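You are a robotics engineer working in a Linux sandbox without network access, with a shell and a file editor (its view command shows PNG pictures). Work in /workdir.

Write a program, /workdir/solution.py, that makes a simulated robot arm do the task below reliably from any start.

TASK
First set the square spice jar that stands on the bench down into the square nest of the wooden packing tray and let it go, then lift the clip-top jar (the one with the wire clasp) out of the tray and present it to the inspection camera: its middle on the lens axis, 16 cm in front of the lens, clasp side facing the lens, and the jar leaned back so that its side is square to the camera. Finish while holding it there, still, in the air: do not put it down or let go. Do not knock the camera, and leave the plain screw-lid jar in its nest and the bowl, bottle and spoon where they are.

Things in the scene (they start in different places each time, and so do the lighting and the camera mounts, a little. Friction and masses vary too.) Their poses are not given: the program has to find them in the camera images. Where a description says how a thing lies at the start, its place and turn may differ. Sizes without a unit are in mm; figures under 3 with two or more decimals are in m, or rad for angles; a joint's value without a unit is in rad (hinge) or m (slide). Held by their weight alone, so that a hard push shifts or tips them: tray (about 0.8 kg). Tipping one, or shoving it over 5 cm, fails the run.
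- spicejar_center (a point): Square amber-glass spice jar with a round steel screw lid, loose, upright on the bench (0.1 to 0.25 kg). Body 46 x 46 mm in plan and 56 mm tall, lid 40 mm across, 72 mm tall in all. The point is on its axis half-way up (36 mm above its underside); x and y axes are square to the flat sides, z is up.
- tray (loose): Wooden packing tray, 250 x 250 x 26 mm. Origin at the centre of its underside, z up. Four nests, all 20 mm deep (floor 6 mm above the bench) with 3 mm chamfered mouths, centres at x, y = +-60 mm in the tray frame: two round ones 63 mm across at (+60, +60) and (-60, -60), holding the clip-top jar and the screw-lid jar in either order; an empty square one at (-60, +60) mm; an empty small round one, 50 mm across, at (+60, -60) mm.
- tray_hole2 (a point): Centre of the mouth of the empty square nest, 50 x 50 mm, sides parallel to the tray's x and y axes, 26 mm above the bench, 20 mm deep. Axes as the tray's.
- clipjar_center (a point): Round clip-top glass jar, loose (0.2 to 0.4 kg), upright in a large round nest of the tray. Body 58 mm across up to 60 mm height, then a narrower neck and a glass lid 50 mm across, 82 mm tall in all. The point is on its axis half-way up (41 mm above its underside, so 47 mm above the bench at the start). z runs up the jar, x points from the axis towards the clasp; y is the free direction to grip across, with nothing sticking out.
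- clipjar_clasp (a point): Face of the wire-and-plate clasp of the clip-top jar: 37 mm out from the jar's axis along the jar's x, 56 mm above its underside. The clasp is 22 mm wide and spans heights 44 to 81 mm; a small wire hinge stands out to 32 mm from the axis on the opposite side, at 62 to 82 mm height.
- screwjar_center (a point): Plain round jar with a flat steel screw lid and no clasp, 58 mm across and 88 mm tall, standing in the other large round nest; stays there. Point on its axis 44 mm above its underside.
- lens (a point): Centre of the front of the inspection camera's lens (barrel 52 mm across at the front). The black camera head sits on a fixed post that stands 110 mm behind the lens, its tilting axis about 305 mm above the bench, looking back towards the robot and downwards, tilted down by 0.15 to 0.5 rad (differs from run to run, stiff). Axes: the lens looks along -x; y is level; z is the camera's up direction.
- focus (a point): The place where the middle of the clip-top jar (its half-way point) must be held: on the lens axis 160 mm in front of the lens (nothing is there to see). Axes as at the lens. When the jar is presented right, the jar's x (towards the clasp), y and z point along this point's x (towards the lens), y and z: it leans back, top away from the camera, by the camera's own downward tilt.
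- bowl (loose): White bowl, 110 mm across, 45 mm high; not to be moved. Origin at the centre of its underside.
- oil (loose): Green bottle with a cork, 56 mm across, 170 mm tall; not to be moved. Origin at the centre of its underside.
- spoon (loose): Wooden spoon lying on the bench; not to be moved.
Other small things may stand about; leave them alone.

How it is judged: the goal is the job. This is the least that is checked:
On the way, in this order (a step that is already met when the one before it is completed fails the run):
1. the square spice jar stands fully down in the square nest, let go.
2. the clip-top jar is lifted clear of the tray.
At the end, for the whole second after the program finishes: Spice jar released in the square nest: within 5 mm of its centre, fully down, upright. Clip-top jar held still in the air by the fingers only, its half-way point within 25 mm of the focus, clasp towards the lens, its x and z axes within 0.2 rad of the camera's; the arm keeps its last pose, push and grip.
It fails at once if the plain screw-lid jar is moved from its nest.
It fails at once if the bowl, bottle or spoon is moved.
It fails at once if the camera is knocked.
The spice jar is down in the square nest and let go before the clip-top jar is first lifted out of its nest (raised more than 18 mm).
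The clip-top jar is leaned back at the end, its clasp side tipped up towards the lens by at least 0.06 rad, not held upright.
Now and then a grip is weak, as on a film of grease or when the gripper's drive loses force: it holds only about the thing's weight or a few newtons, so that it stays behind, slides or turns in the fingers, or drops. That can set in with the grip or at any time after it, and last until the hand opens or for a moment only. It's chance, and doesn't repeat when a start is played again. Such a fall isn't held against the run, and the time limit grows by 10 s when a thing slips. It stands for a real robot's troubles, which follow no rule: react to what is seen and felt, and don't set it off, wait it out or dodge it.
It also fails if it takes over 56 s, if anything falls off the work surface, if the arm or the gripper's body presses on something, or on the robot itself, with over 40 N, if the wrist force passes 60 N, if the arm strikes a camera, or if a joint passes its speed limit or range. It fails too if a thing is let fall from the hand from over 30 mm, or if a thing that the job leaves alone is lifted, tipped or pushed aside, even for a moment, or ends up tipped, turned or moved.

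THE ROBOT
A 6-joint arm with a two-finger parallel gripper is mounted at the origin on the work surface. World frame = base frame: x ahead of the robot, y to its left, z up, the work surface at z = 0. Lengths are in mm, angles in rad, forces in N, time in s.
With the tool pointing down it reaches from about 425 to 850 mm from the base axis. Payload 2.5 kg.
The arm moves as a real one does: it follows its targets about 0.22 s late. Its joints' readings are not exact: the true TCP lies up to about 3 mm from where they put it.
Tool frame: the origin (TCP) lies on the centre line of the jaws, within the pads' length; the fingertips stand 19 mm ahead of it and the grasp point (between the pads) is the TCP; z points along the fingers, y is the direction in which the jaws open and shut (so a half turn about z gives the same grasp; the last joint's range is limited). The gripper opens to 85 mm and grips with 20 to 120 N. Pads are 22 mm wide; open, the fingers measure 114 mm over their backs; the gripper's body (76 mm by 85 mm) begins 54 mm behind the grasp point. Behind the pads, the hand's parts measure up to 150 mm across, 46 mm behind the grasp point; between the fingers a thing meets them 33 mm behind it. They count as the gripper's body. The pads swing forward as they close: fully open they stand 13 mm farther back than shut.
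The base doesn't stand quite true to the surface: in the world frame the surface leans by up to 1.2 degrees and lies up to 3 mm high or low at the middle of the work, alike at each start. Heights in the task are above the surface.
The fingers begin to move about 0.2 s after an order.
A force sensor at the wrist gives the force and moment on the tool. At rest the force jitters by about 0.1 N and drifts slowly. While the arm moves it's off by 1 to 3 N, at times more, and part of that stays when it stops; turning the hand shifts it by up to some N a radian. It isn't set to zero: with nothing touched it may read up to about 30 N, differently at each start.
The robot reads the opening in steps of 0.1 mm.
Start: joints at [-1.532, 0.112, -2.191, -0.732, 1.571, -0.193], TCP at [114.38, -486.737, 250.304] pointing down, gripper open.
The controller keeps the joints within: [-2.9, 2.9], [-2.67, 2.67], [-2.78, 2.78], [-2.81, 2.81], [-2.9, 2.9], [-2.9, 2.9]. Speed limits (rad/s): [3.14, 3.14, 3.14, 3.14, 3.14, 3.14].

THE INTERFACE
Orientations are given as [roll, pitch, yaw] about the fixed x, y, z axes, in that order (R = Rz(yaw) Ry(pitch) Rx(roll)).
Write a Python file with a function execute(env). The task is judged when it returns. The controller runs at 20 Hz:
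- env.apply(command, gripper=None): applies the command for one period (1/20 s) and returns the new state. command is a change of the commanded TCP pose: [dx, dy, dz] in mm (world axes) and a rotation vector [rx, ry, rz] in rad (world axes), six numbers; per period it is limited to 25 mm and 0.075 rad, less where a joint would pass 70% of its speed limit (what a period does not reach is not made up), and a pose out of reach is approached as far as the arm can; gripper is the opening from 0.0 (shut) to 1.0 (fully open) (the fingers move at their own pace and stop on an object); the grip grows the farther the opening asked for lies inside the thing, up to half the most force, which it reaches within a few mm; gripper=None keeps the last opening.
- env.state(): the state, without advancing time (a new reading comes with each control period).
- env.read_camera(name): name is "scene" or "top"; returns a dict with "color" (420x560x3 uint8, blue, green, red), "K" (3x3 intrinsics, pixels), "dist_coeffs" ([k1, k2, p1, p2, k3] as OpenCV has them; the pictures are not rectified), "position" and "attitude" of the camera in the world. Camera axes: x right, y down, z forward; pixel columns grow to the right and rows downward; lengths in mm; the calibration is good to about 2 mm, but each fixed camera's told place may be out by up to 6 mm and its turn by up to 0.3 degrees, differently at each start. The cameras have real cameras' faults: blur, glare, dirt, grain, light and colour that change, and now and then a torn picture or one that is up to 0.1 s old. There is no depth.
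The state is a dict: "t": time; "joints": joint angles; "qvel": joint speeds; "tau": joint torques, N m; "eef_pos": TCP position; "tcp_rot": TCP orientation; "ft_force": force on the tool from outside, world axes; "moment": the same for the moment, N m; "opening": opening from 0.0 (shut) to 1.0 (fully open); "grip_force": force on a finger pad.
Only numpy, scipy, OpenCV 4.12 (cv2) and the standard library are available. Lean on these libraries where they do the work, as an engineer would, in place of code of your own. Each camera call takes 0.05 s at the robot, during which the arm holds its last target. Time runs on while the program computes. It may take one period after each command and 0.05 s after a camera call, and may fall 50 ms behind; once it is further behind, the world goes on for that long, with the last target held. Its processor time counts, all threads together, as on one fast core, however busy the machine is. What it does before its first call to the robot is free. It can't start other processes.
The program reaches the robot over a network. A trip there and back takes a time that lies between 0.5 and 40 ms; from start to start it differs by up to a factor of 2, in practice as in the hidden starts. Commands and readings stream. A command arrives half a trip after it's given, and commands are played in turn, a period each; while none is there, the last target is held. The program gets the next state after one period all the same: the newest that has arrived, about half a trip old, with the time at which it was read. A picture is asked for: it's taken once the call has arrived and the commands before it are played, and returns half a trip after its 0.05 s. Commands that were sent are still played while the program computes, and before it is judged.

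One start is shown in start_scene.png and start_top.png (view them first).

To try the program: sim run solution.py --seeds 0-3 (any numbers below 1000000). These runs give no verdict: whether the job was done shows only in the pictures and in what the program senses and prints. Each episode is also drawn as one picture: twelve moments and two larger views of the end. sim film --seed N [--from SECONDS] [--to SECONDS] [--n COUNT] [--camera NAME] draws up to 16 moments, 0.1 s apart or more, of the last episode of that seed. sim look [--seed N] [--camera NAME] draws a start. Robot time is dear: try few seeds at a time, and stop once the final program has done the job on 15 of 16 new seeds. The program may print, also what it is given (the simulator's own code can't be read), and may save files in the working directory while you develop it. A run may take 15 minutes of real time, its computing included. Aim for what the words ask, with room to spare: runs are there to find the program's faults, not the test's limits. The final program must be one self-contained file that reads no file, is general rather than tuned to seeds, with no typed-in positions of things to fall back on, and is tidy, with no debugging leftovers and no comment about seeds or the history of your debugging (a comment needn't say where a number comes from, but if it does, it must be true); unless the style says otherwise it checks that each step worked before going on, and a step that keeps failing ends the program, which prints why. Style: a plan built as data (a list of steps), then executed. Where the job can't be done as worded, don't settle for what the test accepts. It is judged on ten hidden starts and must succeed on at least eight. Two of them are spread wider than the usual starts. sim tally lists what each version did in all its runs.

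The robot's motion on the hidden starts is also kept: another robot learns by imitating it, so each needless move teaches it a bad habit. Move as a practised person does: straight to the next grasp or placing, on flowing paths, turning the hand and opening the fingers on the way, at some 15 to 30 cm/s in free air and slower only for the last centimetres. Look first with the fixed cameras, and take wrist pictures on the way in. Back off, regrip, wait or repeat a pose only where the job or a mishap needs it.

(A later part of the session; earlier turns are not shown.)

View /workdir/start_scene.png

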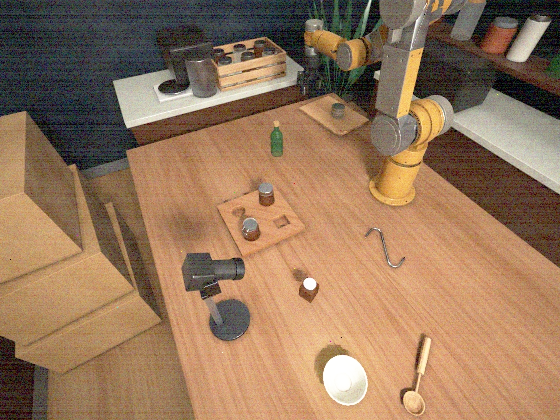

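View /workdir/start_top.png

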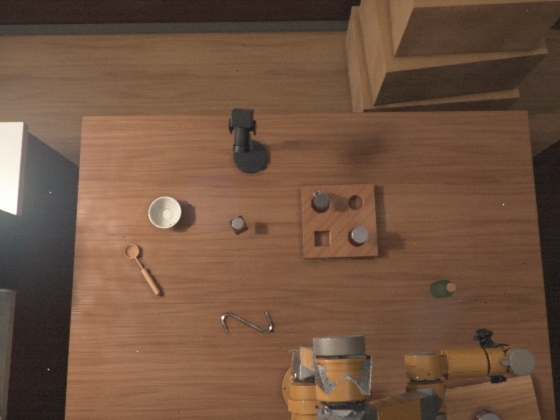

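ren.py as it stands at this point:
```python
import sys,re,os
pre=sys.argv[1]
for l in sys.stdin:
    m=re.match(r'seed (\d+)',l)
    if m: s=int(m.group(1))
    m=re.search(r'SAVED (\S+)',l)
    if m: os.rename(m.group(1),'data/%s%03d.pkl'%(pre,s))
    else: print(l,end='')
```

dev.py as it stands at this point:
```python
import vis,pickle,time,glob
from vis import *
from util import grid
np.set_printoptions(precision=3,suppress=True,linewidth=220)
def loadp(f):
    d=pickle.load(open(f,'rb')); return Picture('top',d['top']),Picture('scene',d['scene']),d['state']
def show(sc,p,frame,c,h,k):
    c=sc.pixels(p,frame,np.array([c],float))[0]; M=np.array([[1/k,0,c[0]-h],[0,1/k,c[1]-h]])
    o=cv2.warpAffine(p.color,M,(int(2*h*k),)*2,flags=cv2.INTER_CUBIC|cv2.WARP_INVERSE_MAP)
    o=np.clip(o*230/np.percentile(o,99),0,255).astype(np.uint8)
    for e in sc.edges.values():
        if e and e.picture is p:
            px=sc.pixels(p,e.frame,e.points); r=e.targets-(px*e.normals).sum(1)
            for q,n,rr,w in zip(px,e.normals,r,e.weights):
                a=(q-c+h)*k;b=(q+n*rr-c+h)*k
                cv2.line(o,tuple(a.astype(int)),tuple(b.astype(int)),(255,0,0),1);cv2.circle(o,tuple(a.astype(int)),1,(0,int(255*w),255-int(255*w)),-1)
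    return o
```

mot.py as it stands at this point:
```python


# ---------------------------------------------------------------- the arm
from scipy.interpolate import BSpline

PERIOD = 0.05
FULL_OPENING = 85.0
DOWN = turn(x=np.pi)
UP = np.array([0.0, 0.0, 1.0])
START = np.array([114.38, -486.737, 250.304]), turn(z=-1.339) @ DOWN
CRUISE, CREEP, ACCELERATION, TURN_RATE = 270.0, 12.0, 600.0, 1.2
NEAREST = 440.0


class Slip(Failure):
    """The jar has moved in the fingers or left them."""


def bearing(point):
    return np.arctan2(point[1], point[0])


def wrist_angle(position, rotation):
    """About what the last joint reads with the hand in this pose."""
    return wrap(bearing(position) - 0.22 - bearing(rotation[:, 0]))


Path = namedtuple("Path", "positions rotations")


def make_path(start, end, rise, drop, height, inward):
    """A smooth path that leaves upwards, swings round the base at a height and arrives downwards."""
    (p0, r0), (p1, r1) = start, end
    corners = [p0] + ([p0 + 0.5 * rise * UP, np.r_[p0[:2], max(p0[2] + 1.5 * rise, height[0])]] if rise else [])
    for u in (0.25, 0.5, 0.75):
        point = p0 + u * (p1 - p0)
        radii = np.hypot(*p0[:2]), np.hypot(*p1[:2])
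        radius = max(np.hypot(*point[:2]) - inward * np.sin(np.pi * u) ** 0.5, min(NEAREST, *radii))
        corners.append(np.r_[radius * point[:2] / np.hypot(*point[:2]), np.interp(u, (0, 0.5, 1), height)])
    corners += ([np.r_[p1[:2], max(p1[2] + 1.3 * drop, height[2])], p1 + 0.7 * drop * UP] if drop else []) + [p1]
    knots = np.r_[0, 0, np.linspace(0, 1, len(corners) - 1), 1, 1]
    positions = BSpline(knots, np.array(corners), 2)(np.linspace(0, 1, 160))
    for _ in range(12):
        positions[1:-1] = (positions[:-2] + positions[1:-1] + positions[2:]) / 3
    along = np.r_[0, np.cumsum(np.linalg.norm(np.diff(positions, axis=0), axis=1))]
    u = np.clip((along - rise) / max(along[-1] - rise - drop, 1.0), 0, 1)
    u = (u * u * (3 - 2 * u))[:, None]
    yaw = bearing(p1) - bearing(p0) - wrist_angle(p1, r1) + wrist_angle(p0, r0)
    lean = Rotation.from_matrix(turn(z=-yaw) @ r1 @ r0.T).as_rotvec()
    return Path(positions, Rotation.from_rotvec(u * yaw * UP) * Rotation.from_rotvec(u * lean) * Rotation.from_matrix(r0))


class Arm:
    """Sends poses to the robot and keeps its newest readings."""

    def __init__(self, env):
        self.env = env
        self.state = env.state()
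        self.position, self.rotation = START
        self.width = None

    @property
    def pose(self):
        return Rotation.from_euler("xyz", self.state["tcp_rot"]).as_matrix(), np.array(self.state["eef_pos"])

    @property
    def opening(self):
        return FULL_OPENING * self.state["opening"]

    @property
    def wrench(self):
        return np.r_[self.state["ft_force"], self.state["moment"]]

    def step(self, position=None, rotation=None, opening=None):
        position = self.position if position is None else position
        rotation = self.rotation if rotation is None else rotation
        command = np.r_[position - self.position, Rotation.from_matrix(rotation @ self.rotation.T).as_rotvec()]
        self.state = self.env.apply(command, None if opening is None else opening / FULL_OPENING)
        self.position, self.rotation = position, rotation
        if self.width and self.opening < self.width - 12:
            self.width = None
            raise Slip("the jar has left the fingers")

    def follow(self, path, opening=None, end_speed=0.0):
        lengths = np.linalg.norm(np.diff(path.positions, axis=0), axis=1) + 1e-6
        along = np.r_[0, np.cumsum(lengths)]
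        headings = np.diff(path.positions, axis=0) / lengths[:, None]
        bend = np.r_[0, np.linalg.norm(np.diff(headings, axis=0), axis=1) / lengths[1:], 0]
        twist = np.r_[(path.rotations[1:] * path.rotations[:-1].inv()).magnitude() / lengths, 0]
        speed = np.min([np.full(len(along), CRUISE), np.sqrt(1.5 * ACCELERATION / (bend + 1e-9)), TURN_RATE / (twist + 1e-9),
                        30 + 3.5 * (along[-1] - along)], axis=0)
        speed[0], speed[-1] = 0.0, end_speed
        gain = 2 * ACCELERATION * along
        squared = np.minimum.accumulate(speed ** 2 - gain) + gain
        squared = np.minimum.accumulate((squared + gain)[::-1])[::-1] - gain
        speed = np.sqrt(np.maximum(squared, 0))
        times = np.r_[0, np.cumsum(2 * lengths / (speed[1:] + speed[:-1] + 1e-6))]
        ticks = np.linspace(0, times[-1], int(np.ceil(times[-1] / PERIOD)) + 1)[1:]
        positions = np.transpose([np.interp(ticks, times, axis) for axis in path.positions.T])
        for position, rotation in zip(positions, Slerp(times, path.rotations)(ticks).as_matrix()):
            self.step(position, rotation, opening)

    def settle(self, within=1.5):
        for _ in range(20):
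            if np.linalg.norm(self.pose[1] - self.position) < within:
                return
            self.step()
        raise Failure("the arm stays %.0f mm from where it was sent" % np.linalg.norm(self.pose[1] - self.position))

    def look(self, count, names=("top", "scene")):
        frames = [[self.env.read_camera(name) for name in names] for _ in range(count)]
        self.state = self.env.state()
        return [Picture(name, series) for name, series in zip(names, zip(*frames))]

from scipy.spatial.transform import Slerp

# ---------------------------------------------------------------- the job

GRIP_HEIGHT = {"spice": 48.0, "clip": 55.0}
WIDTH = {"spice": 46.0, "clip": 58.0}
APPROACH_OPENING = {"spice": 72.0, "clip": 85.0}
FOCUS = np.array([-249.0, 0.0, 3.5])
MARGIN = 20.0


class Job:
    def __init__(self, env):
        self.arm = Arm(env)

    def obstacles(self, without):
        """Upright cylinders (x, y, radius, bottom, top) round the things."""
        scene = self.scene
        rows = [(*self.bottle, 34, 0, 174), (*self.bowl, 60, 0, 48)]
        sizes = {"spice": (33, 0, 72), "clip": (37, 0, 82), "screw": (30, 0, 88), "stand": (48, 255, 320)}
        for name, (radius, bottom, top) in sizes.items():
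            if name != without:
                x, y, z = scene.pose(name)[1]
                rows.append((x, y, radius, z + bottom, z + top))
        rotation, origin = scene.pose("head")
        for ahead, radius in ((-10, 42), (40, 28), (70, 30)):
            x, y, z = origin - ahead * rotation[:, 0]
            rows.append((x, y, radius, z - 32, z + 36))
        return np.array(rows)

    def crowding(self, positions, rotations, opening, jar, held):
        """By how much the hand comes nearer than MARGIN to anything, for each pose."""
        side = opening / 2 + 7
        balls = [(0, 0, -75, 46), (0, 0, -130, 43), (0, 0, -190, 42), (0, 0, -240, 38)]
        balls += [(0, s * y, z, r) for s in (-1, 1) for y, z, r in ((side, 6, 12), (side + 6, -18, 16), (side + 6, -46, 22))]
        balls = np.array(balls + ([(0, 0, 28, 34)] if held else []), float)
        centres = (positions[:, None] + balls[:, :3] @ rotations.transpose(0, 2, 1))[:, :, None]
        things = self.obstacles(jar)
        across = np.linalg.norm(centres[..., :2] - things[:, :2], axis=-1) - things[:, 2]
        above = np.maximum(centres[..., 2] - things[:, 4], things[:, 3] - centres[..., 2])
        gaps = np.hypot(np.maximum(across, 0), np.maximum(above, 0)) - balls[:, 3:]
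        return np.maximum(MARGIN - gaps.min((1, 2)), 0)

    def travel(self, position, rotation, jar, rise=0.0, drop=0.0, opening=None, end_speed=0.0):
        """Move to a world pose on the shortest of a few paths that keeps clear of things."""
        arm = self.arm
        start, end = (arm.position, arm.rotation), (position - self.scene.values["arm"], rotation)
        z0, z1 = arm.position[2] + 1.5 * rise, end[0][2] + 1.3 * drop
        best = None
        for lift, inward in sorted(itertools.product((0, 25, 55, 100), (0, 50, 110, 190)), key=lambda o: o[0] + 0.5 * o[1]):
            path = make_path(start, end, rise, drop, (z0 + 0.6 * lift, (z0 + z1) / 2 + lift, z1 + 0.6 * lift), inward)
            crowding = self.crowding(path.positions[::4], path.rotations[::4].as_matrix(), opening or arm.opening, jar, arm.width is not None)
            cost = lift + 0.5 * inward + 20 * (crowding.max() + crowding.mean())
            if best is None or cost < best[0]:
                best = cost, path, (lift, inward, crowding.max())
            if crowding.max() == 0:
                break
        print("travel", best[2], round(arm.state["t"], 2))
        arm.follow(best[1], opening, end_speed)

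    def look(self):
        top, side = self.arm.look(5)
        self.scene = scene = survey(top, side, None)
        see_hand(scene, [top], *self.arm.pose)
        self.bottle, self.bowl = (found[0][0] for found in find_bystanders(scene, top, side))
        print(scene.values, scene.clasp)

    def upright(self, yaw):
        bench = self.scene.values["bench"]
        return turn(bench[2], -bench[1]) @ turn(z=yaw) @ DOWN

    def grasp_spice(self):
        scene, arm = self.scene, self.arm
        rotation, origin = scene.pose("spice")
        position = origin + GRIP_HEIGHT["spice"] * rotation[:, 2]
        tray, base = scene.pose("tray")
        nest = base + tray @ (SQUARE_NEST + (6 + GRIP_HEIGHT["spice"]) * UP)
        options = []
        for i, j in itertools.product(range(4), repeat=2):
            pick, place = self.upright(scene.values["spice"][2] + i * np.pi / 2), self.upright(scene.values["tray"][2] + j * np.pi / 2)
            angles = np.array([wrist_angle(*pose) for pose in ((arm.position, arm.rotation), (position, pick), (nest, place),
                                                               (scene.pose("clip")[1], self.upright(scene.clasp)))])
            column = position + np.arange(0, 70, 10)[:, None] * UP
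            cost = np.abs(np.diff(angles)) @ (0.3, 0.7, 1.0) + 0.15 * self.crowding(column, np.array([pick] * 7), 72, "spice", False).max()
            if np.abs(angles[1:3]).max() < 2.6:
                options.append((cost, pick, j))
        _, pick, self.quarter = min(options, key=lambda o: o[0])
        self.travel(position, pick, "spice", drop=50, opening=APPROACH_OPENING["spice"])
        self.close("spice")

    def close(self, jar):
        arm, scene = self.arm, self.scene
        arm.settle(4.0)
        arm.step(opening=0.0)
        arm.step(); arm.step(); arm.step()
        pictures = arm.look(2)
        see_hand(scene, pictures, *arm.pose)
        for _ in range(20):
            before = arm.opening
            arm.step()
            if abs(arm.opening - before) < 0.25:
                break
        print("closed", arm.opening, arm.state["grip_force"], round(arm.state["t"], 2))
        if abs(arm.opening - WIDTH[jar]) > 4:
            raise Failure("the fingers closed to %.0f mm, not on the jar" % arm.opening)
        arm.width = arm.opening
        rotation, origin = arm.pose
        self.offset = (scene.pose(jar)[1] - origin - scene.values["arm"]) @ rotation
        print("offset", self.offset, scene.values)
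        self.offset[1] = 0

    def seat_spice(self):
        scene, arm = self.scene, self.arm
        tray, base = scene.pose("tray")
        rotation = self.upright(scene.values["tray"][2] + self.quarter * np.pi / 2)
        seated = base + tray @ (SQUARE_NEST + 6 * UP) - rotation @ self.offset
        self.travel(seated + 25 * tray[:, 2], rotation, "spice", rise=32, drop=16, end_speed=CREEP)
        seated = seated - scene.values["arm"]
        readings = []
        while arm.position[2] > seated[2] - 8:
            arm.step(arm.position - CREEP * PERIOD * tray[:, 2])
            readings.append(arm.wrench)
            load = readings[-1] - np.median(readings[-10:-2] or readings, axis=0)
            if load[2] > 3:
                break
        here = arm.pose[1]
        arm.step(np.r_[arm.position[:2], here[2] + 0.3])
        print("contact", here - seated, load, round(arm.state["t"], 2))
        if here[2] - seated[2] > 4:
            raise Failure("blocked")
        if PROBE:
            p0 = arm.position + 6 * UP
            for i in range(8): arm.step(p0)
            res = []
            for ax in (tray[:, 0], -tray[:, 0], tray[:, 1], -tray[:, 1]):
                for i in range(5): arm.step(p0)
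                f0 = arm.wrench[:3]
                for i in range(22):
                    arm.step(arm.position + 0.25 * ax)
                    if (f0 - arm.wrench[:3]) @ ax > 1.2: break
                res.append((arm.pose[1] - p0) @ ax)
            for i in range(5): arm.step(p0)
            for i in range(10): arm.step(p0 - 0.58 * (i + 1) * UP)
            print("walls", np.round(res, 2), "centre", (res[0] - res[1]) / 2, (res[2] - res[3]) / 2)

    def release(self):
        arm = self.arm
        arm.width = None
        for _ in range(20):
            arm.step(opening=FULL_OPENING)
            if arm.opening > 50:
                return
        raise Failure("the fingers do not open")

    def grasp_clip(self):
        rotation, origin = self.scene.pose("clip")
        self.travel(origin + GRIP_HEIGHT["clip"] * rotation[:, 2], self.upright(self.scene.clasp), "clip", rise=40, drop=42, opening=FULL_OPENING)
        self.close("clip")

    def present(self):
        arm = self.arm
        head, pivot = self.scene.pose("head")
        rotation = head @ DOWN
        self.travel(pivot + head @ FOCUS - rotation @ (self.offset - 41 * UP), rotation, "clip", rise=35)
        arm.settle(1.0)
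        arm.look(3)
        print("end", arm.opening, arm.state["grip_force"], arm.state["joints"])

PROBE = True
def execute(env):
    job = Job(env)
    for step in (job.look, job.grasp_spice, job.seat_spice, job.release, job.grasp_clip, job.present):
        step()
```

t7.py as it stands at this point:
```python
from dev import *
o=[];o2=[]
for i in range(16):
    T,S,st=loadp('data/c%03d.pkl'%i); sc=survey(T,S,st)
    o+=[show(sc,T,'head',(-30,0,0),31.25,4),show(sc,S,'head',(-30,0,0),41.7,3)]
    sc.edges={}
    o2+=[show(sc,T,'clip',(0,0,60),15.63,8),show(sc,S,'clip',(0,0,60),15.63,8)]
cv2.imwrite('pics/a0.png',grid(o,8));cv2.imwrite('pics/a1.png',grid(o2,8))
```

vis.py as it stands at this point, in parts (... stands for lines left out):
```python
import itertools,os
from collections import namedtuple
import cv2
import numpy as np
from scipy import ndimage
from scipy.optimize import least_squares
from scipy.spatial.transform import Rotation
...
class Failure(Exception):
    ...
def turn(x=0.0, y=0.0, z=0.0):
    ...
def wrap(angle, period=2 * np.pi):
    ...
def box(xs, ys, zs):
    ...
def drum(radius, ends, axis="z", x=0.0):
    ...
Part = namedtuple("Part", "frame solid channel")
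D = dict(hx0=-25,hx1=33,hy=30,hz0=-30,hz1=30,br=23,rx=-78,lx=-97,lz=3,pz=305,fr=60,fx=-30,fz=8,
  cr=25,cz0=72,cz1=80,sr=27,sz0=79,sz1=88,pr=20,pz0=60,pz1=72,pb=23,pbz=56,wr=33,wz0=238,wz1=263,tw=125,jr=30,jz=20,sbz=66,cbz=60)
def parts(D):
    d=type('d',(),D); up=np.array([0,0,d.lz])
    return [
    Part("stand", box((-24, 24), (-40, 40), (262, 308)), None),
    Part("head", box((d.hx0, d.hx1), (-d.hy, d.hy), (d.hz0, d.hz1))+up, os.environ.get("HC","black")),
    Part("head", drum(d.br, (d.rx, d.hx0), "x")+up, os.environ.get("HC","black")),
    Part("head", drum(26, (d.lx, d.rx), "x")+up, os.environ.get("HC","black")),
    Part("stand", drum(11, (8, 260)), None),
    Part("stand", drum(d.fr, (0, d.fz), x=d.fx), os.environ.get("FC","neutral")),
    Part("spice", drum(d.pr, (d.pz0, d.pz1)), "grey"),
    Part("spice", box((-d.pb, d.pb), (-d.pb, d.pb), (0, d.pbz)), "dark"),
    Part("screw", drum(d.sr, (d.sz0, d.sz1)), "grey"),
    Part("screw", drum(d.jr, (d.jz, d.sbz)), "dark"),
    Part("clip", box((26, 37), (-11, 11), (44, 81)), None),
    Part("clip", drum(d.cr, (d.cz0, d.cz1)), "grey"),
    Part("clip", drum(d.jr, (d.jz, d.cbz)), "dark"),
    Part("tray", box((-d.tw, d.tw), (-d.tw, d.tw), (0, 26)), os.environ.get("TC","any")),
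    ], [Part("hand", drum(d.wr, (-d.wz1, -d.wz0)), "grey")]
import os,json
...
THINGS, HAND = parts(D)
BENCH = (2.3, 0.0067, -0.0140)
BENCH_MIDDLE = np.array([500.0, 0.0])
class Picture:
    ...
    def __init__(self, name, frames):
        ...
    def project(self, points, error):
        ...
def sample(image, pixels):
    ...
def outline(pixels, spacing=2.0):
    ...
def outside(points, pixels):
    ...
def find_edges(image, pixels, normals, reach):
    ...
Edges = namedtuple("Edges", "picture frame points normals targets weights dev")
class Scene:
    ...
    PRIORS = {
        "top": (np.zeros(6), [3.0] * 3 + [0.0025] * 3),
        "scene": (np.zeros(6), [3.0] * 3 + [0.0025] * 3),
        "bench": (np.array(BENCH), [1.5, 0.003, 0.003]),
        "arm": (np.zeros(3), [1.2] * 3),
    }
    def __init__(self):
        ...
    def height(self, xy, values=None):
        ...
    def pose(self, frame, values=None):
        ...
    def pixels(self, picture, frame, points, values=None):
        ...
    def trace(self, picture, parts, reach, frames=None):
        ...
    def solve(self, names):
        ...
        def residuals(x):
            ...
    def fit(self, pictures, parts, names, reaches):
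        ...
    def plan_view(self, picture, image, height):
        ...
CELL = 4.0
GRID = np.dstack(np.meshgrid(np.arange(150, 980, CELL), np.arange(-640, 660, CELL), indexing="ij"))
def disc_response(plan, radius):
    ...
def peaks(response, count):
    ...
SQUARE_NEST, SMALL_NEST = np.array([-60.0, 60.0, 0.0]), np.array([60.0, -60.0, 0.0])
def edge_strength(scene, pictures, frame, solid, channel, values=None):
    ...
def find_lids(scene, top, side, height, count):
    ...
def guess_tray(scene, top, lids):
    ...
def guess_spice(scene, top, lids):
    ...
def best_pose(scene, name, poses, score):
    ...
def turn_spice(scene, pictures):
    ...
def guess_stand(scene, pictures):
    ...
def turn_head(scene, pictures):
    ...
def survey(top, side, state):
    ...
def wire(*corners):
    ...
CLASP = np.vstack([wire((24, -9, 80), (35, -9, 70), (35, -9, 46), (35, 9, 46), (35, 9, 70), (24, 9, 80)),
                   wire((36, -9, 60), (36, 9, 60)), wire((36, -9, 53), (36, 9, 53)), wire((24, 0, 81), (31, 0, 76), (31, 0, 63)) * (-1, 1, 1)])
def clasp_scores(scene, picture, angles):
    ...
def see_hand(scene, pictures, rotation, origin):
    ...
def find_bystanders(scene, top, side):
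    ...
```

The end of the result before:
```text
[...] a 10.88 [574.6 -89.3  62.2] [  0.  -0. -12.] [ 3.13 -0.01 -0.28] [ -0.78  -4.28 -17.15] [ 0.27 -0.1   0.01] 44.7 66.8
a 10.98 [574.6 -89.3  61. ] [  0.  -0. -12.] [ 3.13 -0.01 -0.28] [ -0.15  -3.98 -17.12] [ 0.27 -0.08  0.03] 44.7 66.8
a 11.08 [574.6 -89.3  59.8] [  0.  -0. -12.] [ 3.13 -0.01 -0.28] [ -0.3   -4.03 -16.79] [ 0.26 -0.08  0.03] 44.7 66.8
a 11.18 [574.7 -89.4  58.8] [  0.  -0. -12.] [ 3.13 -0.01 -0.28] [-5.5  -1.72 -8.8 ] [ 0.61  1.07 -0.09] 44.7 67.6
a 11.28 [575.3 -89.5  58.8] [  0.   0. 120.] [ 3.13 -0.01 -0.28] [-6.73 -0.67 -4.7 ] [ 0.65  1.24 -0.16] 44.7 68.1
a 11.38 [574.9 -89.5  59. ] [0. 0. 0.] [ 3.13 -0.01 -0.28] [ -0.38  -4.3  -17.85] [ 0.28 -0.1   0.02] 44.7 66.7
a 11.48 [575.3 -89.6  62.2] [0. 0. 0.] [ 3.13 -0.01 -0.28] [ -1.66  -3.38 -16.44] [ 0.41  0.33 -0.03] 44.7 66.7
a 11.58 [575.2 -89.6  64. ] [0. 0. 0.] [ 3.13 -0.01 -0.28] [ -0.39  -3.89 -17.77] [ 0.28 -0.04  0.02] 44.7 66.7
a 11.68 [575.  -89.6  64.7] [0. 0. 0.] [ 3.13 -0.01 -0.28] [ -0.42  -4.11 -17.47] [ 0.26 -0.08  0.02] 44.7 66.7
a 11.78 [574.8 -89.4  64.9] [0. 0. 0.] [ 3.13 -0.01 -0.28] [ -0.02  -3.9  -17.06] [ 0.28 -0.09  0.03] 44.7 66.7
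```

```bash
cd /workdir; python3 - <<'E'
s=open('mot.py').read()
a=s.index("        readings = []");b=s.index("    def release")
s=s[:a]+'''        if PROBE:
            for i in range(8): arm.step()
            arm.look(2)
        for attempt in range(7):
            readings = []
            while arm.position[2] > seated[2] - 8:
                arm.step(arm.position - CREEP * PERIOD * tray[:, 2])
                readings.append(arm.wrench)
                if len(readings)==1 and attempt==0: free = readings[0]
                if (readings[-1] - free)[2] > 3:
                    break
                if attempt == 0: free = np.median(readings[-10:-2] or readings, axis=0)
            here = arm.pose[1]
            loads = [arm.wrench - free]
            for _ in range(3):
                arm.step(np.r_[arm.position[:2], here[2] + 0.5])
                loads.append(arm.wrench - free)
            load = np.average(loads, axis=0, weights=np.maximum(np.array(loads)[:, 2], 0.1) ** 2)
            depth = -(183 + self.offset[2])
            lever = np.array([depth * load[0] - 1000 * load[4], depth * load[1] + 1000 * load[3]]) / load[2]
            print("contact", here - seated, load, "lever", lever @ tray[:2, :2], round(arm.state["t"], 2))
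            if here[2] - seated[2] < 4:
                return
            shift = -2.0 * np.r_[lever / np.linalg.norm(lever), 0]
            for _ in range(4):
                arm.step(arm.position + shift / 4)
        raise Failure("blocked")

'''+s[b:]
open('mot.py','w').write(s)
E
cat vis.py mot.py wrap.py > d1.py; sim run d1.py --seeds 1,3,4,5,6,7 | python3 ren.py r | grep -v "^    {" | sed 's/{.top.*//'
```

```text
seed 1: ran (17.69 s, 0.84 s of it while the program computed)
  peaks (forces smoothed over 0.04 s; joint_speed as a share of its limit): {'wrist_N': 10.31, 'joint_speed': 0.25}
  printed:
    travel (0, 0, np.float64(0.0)) 0.53
    closed 44.78922716627634 67.00945258140564 5.64
    offset [-0.373 -1.38  46.091] 
    travel (0, 0, np.float64(0.0)) 5.64
    contact [ 0.551  0.109 19.898] [-1.211  0.393  8.087  0.111  0.115  0.007] lever [19.878 -3.809] 8.86
    contact [-0.969 -0.681  0.107] [-1.659  0.497 11.03   0.084  0.605 -0.017] lever [-20.211   3.832] 11.21
    travel (0, 0, np.float64(0.0)) 11.46
    closed 55.77751756440281 66.98422193527222 13.97
    offset [-1.186 -0.822 55.549] 
    travel (0, 0, np.float64(0.0)) 13.97
    end 55.77751756440281 66.3112735748291 [-0.227  0.352 -2.131 -1.172  1.666 -0.398]
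seed 3: ran (19.48 s, 0.75 s of it while the program computed)
  peaks (forces smoothed over 0.04 s; joint_speed as a share of its limit): {'wrist_N': 11.89, 'joint_speed': 0.29}
  printed:
    travel (0, 0, np.float64(0.0)) 0.53
    closed 44.66978922716628 67.65614748001099 5.94
    offset [-0.322  0.857 47.623] 
    travel (0, 0, np.float64(0.0)) 5.94
    contact [ 0.116 -0.099  0.099] [-5.339  2.231 11.788  0.287  1.248 -0.106] lever [ -2.624 -19.146] 11.46
    travel (0, 0, np.float64(0.0)) 11.71
    closed 55.77751756440281 67.84812211990356 14.32
    offset [-1.272 -0.051 55.655] 
    travel (0, 50, np.float64(0.0)) 14.32
    end 55.77751756440281 66.95151329040527 [ 0.369  0.76  -1.871 -1.444  1.239  0.656]
seed 4: ran (18.61 s, 0.77 s of it while the program computed)
  peaks (forces smoothed over 0.04 s; joint_speed as a share of its limit): {'wrist_N': 9.71, 'joint_speed': 0.27}
  printed:
    travel (0, 0, np.float64(0.0)) 0.53
    closed 44.66978922716628 67.7581000328064 5.96
    offset [-1.536 -0.558 48.012] 
    travel (0, 0, np.float64(0.0)) 5.96
    contact [ 0.564 -0.091  0.762] [-3.005  2.375  9.407  0.404  0.782 -0.078] lever [ -4.469 -17.409] 11.68
    travel (0, 0, np.float64(0.0)) 11.93
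    closed 55.77751756440281 68.08005809783936 14.53
    offset [-0.667  0.297 55.419] 
    travel (0, 0, np.float64(0.0)) 14.53
    end 55.77751756440281 67.45646238327026 [-0.248  0.609 -2.202 -1.667  1.701 -0.31 ]
seed 5: ran (19.22 s, 0.7 s of it while the program computed)
  peaks (forces smoothed over 0.04 s; joint_speed as a share of its limit): {'wrist_N': 10.26, 'joint_speed': 0.34}
  printed:
    travel (0, 0, np.float64(0.0)) 0.54
    closed 44.66978922716628 67.28067398071289 5.9
    offset [-2.262 -1.359 46.928] 
    travel (0, 0, np.float64(0.0)) 5.9
    contact [ 0.515  0.003 19.845] [-0.699  0.659  8.104 -0.019  0.253 -0.028] lever [ -8.075 -22.547] 9.72
    contact [ 1.907  1.469 -0.073] [-1.307  0.638 11.033  0.278  0.51  -0.008] lever [-20.572   8.867] 12.07
    travel (0, 0, np.float64(0.0)) 12.32
    closed 55.65807962529274 67.78261184692383 14.94
    offset [-0.985  0.72  55.503] 
    travel (0, 0, np.float64(0.0)) 14.94
    end 55.65807962529274 67.2273051738739 [ 0.193  0.367 -2.126 -1.191  1.517  0.137]
seed 6: ran (19.54 s, 0.72 s of it while the program computed)
  peaks (forces smoothed over 0.04 s; joint_speed as a share of its limit): {'wrist_N': 15.23, 'joint_speed': 0.29}
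  printed:
    travel (0, 0, np.float64(0.0)) 0.53
    closed 44.66978922716628 66.94872379302979 6.15
    offset [-0.071  0.59  48.744] 
    travel (0, 0, np.float64(0.0)) 6.15
    contact [-0.03   0.234 19.873] [-1.045  0.873  5.296  0.075  0.042 -0.014] lever [ 39.787 -20.74 ] 10.06
    contact [-0.76   0.708 -0.009] [-5.849  2.083 15.172  0.463  1.226  0.084] lever [ 8.599 -0.578] 12.41
    travel (0, 0, np.float64(5.021021409979035)) 12.66
    closed 55.77751756440281 66.88425779342651 15.18
    offset [-1.401  0.087 55.368] 
    travel (0, 0, np.float64(0.0)) 15.18
    end 55.77751756440281 66.22378349304199 [ 0.207  0.245 -2.181 -1.072  1.531  0.11 ]
seed 7: ran (17.37 s, 0.73 s of it while the program computed)
  peaks (forces smoothed over 0.04 s; joint_speed as a share of its limit): {'wrist_N': 17.65, 'joint_speed': 0.48}
  printed:
    travel (0, 0, np.float64(0.0)) 0.53
    closed 44.66978922716628 67.1616268157959 5.83
    offset [ 0.632  3.125 46.388] 
    travel (0, 0, np.float64(0.0)) 5.83
    contact [ 0.766 -0.097  0.138] [-6.825  0.674 17.222 -0.116  1.612  0.018] lever [  0.407 -15.94 ] 10.64
    travel (0, 0, np.float64(0.0)) 10.89
    closed 55.65807962529274 66.304532289505 13.51
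    offset [-0.734 -0.417 55.716] 
    travel (0, 0, np.float64(0.0)) 13.51
    end 55.65807962529274 65.3987717628479 [ 0.008  0.308 -2.088 -1.048  1.511  0.199]
seed 1 drawn, picture: /workdir/pics/film_26_1.png
seed 3 drawn, picture: /workdir/pics/film_26_3.png
seed 4 drawn, picture: /workdir/pics/film_26_4.png
seed 5 drawn, picture: /workdir/pics/film_26_5.png
seed 6 drawn, picture: /workdir/pics/film_26_6.png
seed 7 drawn, picture: /workdir/pics/film_26_7.png
6 run
```

```bash
cd /workdir; cat >> dev.py <<'E'
def looks(f):
    log=pickle.load(open(f,'rb')); out=[];cur=[]
    for e in log+[('a',)]:
        if e[0]=='c': cur.append(e)
        elif cur:
            st=cur[-1][3]
            out.append(([Picture(n,[c[2] for c in cur if c[1]==n]) for n in ('top','scene') if any(c[1]==n for c in cur)],(Rotation.from_euler('xyz',st['tcp_rot']).as_matrix(),st['eef_pos']),st)); cur=[]
    return out
E
sed -i 's/-d.wz0)), "grey")/-d.wz0)), os.environ.get("WC","grey"))/' vis.py
cat > dims2.py <<'E'
from dev import *
import json,sys
from scipy.linalg import lstsq
keys=['wr','wz0','wz1']
data=[looks(f) for f in sorted(glob.glob('data/r*.pkl'))]
import copy
base=[survey(*L[0][0],None) for L in data]
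for it in range(5):
    H=np.zeros((len(keys),)*2);g=np.zeros(len(keys));tot=0;o=[];A_=[]
    for L,b in zip(data,base):
        sc=copy.copy(b);sc.values=dict(b.values);sc.edges=dict(b.edges);sc.hands={}
        for k,(P,pose,st) in enumerate(L[:-1]): see_hand(sc,P if k else P[:1],*pose)
        A_.append(np.r_[sc.values['arm'],sc.values['bench']*[1,100,100]])
        names=list(sc.values); sp=np.cumsum([len(sc.values[n]) for n in names])[:-1]
        x0=np.concatenate([sc.values[n] for n in names]); E=[e for e in sc.edges.values() if e]
        def res(x,P):
            v=dict(zip(names,np.split(x,sp)))
            r=[(v[n]-m)/s for n,(m,s) in sc.PRIORS.items()]+[0.01*(x-x0)]
            for e in E:
                px=sc.pixels(e.picture,e.frame,e.dev[1]@P[0].solid if e.frame[:4]=='hand' else e.points,v); r.append(((px*e.normals).sum(1)-e.targets)*e.weights/0.5)
            return np.concatenate(r)
        P=parts(D)[1]; r0=res(x0,P); tot+=(r0**2).sum()
        A=np.array([(res(x0+1e-5*e,P)-r0)/1e-5 for e in np.eye(len(x0))]).T
        B=[]
        for k in keys:
            D[k]+=0.01;B.append((res(x0,parts(D)[1])-r0)/0.01);D[k]-=0.01
        B=np.array(B).T; M=np.c_[B,r0]; M=M-A@lstsq(A,M)[0]
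        H+=M[:,:-1].T@M[:,:-1];g+=M[:,:-1].T@M[:,-1]
        for k in (1,2): o+=[show(sc,p,'hand %d'%k,(0,0,-250),20,6) for p in L[k][0]]
    for k,x in zip(keys,-np.linalg.solve(H,g)): D[k]=float(D[k]+x)
    vis.HAND[:]=parts(D)[1]
    print(round(tot),{k:round(D[k],1) for k in keys},np.mean(A_,0),np.std(A_,0))
cv2.imwrite('pics/a0.png',grid(o,8))
if len(sys.argv)>1: json.dump(D,open('D.json','w'))
E
export OMP_NUM_THREADS=1; WC=neutral python3 dims2.py;python3 dims2.py w
```

View /workdir/pics/a0.png

```text
903 {'wr': 31.6, 'wz0': 238.4, 'wz1': 260.4} [ 0.117  0.313 -1.339  3.235  0.65  -1.419] [0.233 0.123 0.483 0.298 0.093 0.069]
704 {'wr': 31.8, 'wz0': 237.8, 'wz1': 260.2} [ 0.007  0.257 -0.117  1.772  0.618 -1.424] [0.202 0.137 0.479 0.288 0.085 0.076]
682 {'wr': 31.9, 'wz0': 237.6, 'wz1': 260.2} [-0.027  0.232 -0.018  1.561  0.611 -1.423] [0.206 0.138 0.463 0.275 0.084 0.079]
677 {'wr': 31.9, 'wz0': 237.5, 'wz1': 260.2} [-0.039  0.233  0.013  1.489  0.609 -1.42 ] [0.211 0.144 0.464 0.272 0.084 0.083]
677 {'wr': 31.9, 'wz0': 237.5, 'wz1': 260.2} [-0.043  0.225  0.027  1.465  0.607 -1.421] [0.209 0.147 0.458 0.285 0.084 0.085]
701 {'wr': 30.9, 'wz0': 239.7, 'wz1': 261.1} [ 0.057  0.254 -1.069  2.887  0.622 -1.452] [0.245 0.121 0.462 0.334 0.09  0.057]
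666 {'wr': 30.9, 'wz0': 239.2, 'wz1': 261.1} [ 0.021  0.31  -0.063  1.836  0.604 -1.449] [0.238 0.122 0.447 0.335 0.086 0.061]
663 {'wr': 30.9, 'wz0': 239.2, 'wz1': 261.1} [ 0.008  0.311  0.013  1.751  0.602 -1.449] [0.237 0.119 0.441 0.342 0.086 0.063]
663 {'wr': 30.9, 'wz0': 239.1, 'wz1': 261.1} [ 0.007  0.31   0.019  1.734  0.601 -1.448] [0.238 0.118 0.43  0.347 0.087 0.063]
663 {'wr': 30.9, 'wz0': 239.1, 'wz1': 261.1} [ 0.005  0.308  0.024  1.729  0.601 -1.448] [0.236 0.12  0.43  0.356 0.086 0.064]
```

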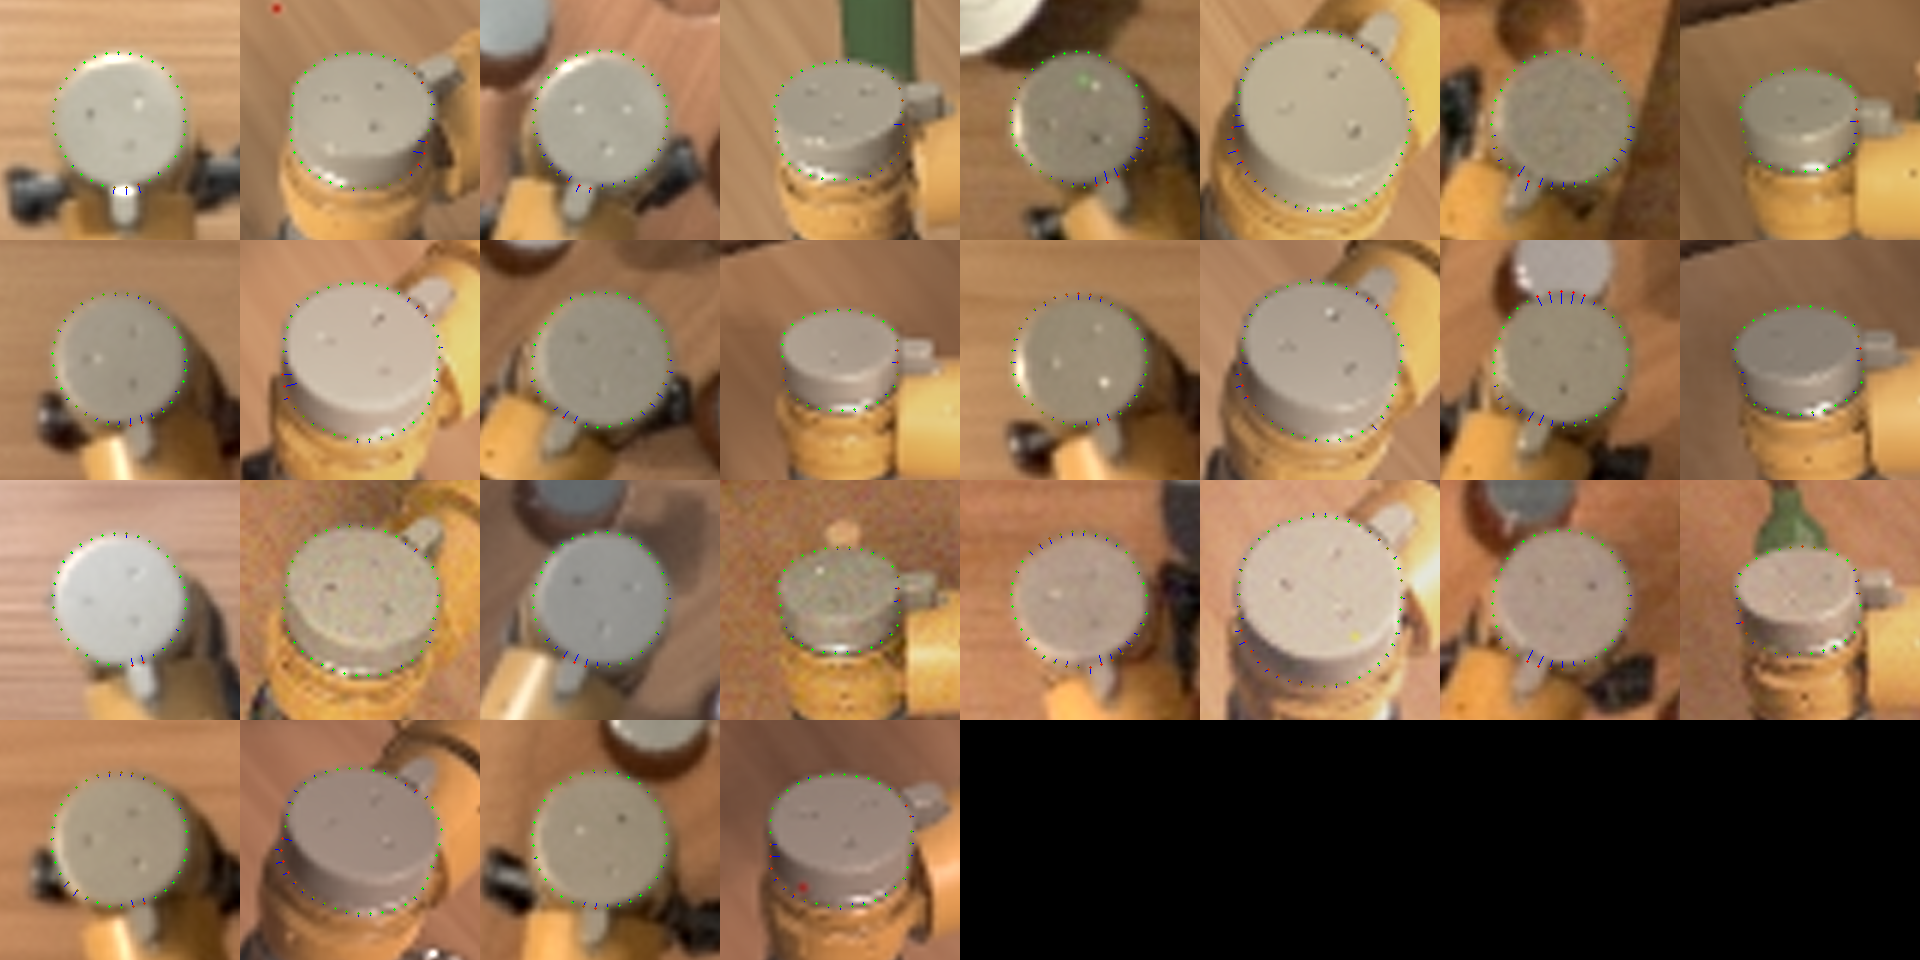

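```bash
cd /workdir; cat > t11.py <<'E'
from dev import *
o=[]
for f in sorted(glob.glob('data/r*.pkl')):
    L=looks(f)
    if len(L)<5: continue
    sc=survey(*L[0][0],None); E=dict(sc.edges); sc.edges={}
    sc.hands={k:L[k][1] for k in range(5)}
    o+=[show(sc,L[1][0][1],1,(0,0,10),28,6),show(sc,L[2][0][1],2,(0,0,20),28,6),show(sc,L[3][0][1],3,(0,0,20),42,4),show(sc,L[4][0][1],4,(0,0,10),28,6),show(sc,L[4][0][0],'tray',(0,0,40),56,3)]
cv2.imwrite('pics/a0.png',grid(o,5))
E
python3 t11.py
```

View /workdir/pics/a0.png

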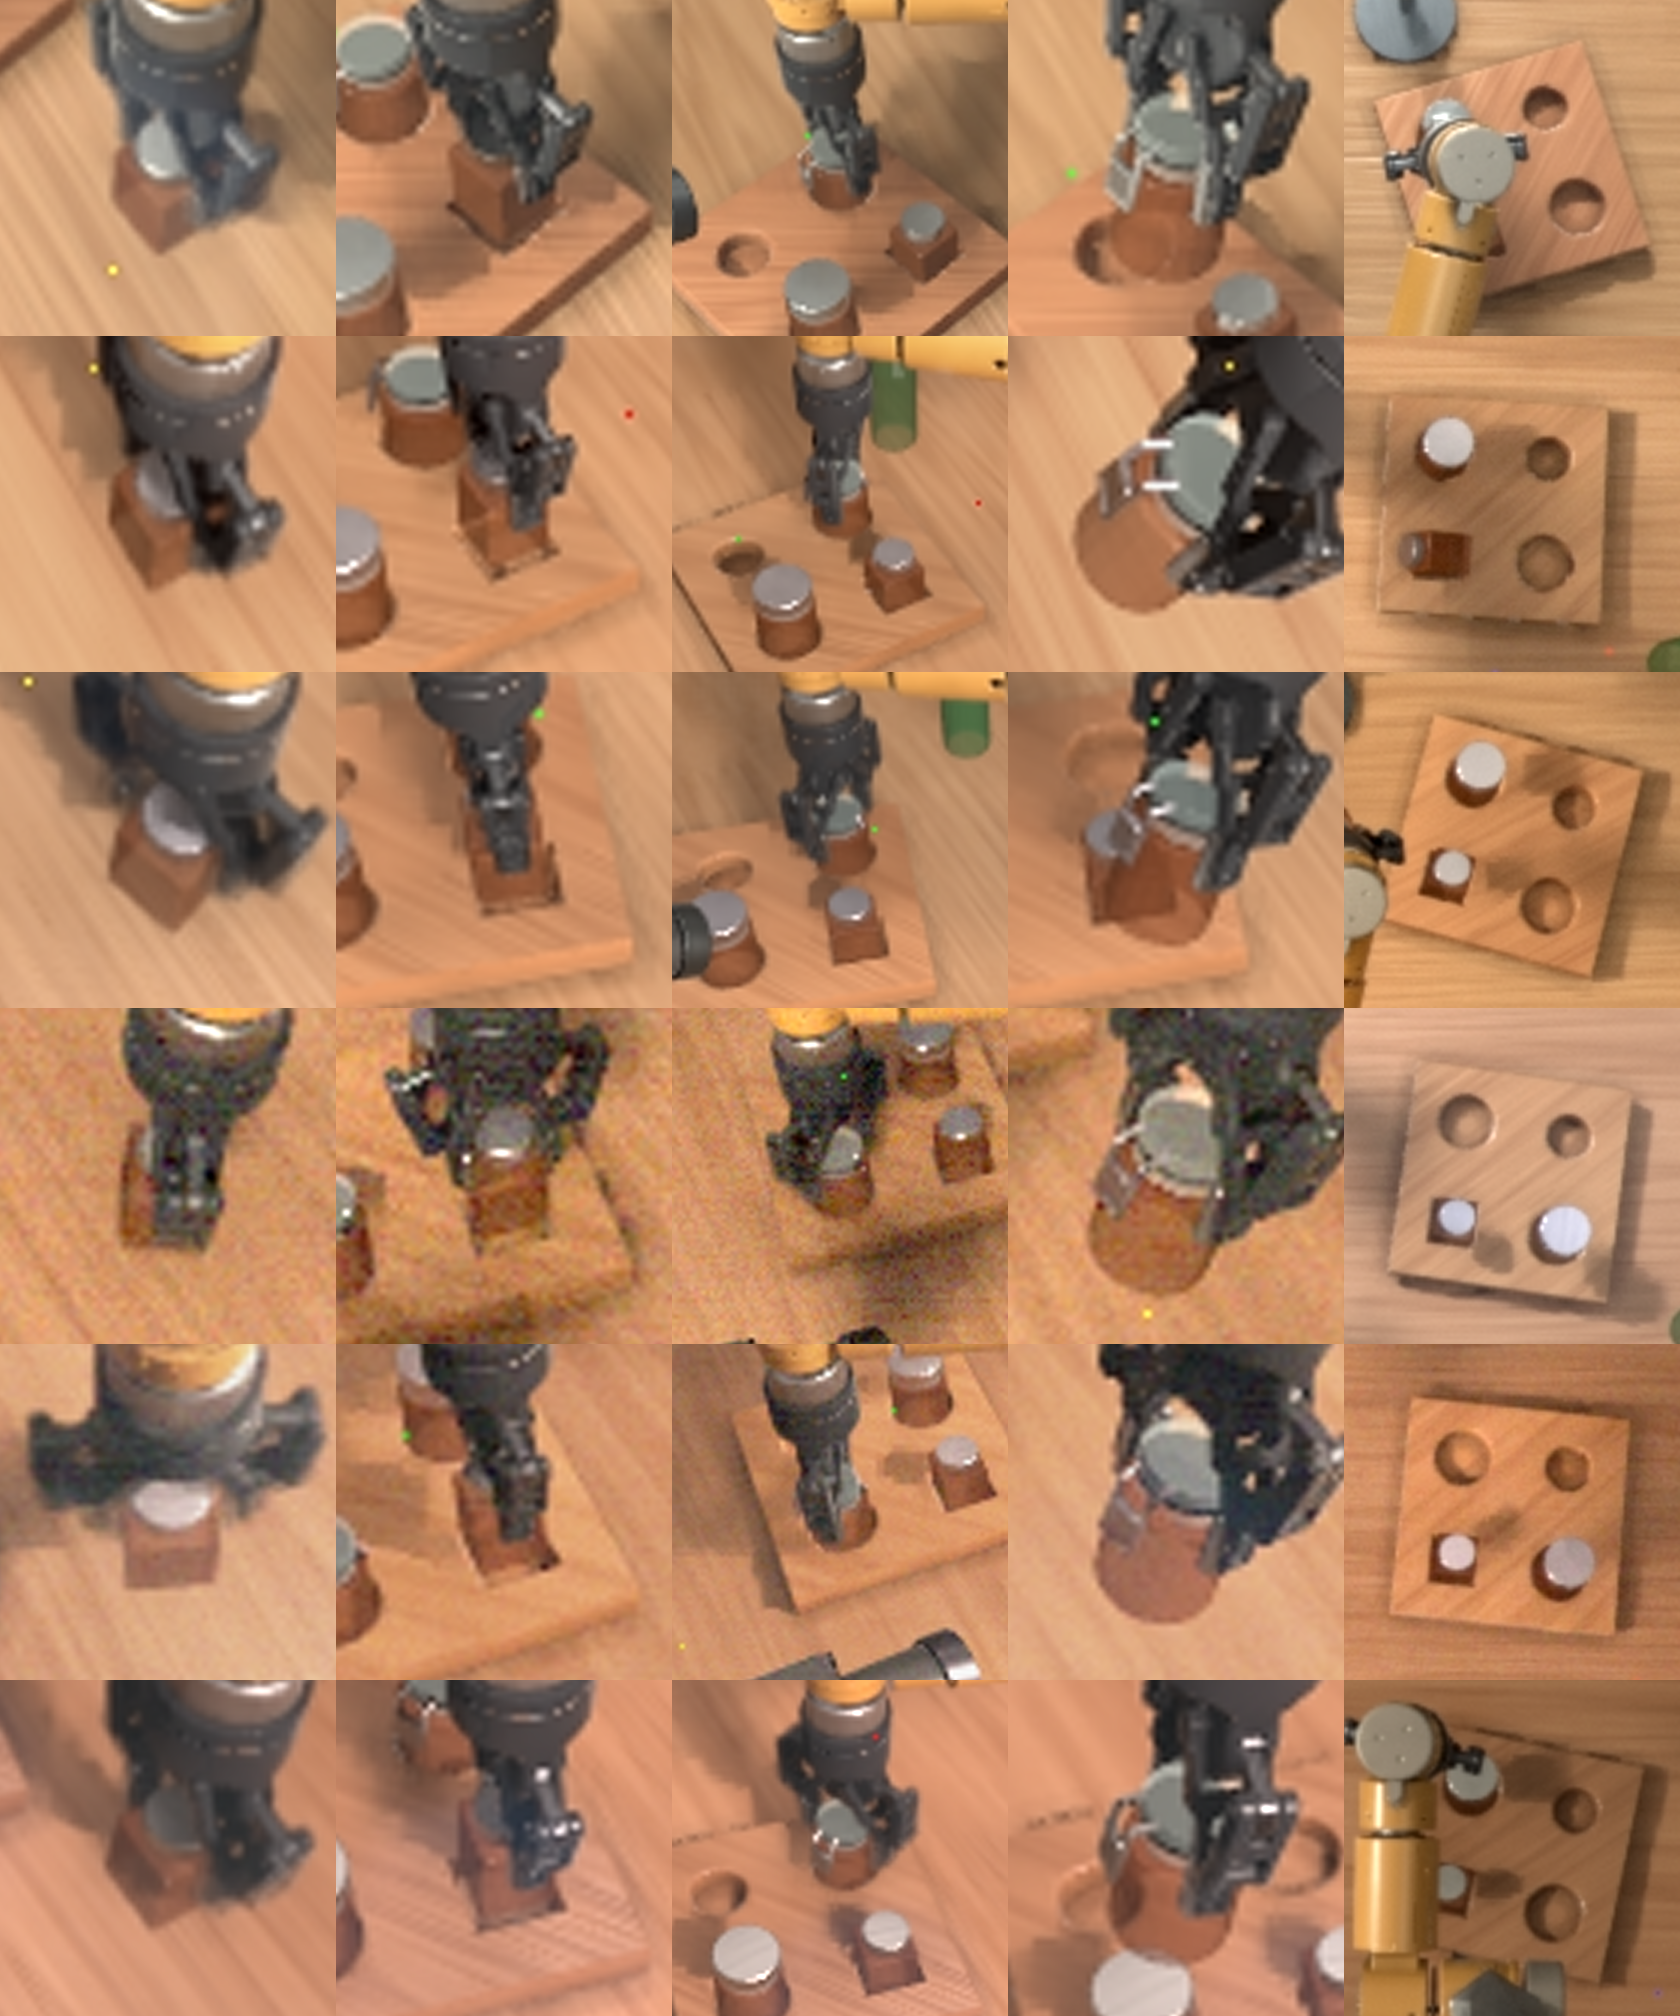

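```bash
cd /workdir; cat > t12.py <<'E'
from dev import *
import copy
def cp(b):
    sc=copy.copy(b);sc.values=dict(b.values);sc.edges=dict(b.edges);sc.hands=dict(b.hands);return sc
for f in sorted(glob.glob('data/r*.pkl')):
    L=looks(f); log=pickle.load(open(f,'rb'))
    if len(L)<5: continue
    # hand pose when seated: last state with closed fingers before the clip grasp
    seat=[e[3] for e in log if e[0]=='a' and L[2][2]['t']<e[3]['t']<L[3][2]['t']-1.5 and e[3]['grip_force']>30][-1]
    Rs=Rotation.from_euler('xyz',seat['tcp_rot']).as_matrix()
    sc=survey(*L[0][0],None); out=[]
    def pred(sc):
        R,o=L[1][1]; off=(sc.pose('spice')[1]-o-sc.values['arm'])@R; oy=off[1]; off[1]=0
        T,t=sc.pose('tray'); return ((seat['eef_pos']+sc.values['arm']+Rs@off-t)@T-SQUARE_NEST-[0,0,6]).round(1)
    for k,(P,pose,st) in enumerate(L[:4]):
        see_hand(sc,P if k else P[:1],*pose); out.append(pred(sc))
    T,t=sc.pose('tray'); obs=[]
    for P in (L[3][0][1:],L[4][0][1:],L[4][0][:1]):
        s2=cp(sc); s2.edges={}; s2.nests={}; s2.hands={}
        s2.values['spice']=np.r_[(t+T@SQUARE_NEST)[:2],sc.values['tray'][2]]
        s2.fit(P,[Part('spice',THINGS[6].solid+[0,0,6],'grey')],['spice'],(2.5,2,1.5))
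        obs.append(((s2.pose('spice')[1]-t)@T-SQUARE_NEST)[:2].round(1))
    print(f,*out,'obs',*obs, 'dyaw',round(wrap(np.arctan2(Rs[1,0],Rs[0,0])-sc.values['tray'][2],np.pi/2),3))
E
python3 t12.py
```

```text
data/r001.pkl [-0.9  0.3 -0.2] [-1.1 -0.5 -0.1] [-1.1 -0.5 -0.2] [-1.1 -0.7 -0.2] obs [ 0. -0.] [ 0. -0.] [ 0. -0.] dyaw -0.001
data/r003.pkl [ 0.4 -1.7 -0.5] [ 0.5 -0.7 -0.4] [ 0.5 -0.9 -0.3] [ 0.5 -1.  -0.2] obs [ 2.6 -0.1] [2.3 0.1] [ 0. -0.] dyaw -0.001
data/r004.pkl [ 1.5 -0.1  0.4] [ 1.2 -0.3  0.3] [ 1.3 -0.3  0.2] [ 1.2 -0.3  0.2] obs [ 3.3 -0.6] [ 3.6 -0.7] [ 2.2 -0.2] dyaw -0.001
data/r005.pkl [ 1.5  1.5 -0.6] [ 1.6  1.3 -0.5] [ 1.9  1.5 -0.3] [ 1.9  1.3 -0.5] obs [-0.4 -0.8] [-1.2 -0.3] [-1.9 -1.9] dyaw -0.001
data/r006.pkl [ 0.5 -0.3 -0.6] [-0.6  0.4 -0.6] [-0.1  0.2 -0.7] [ 0.2  0.1 -0.7] obs [1.1 0.1] [1.  0.1] [1.2 0.4] dyaw 0.0
data/r007.pkl [ 0.8 -1.7 -0.2] [ 0.8  0.1 -0.2] [ 0.7  0.1 -0.1] [ 0.7  0.2 -0.2] obs [ 1.4 -0. ] [ 1.6 -0.1] [ 1.8 -0.4] dyaw -0.001
```

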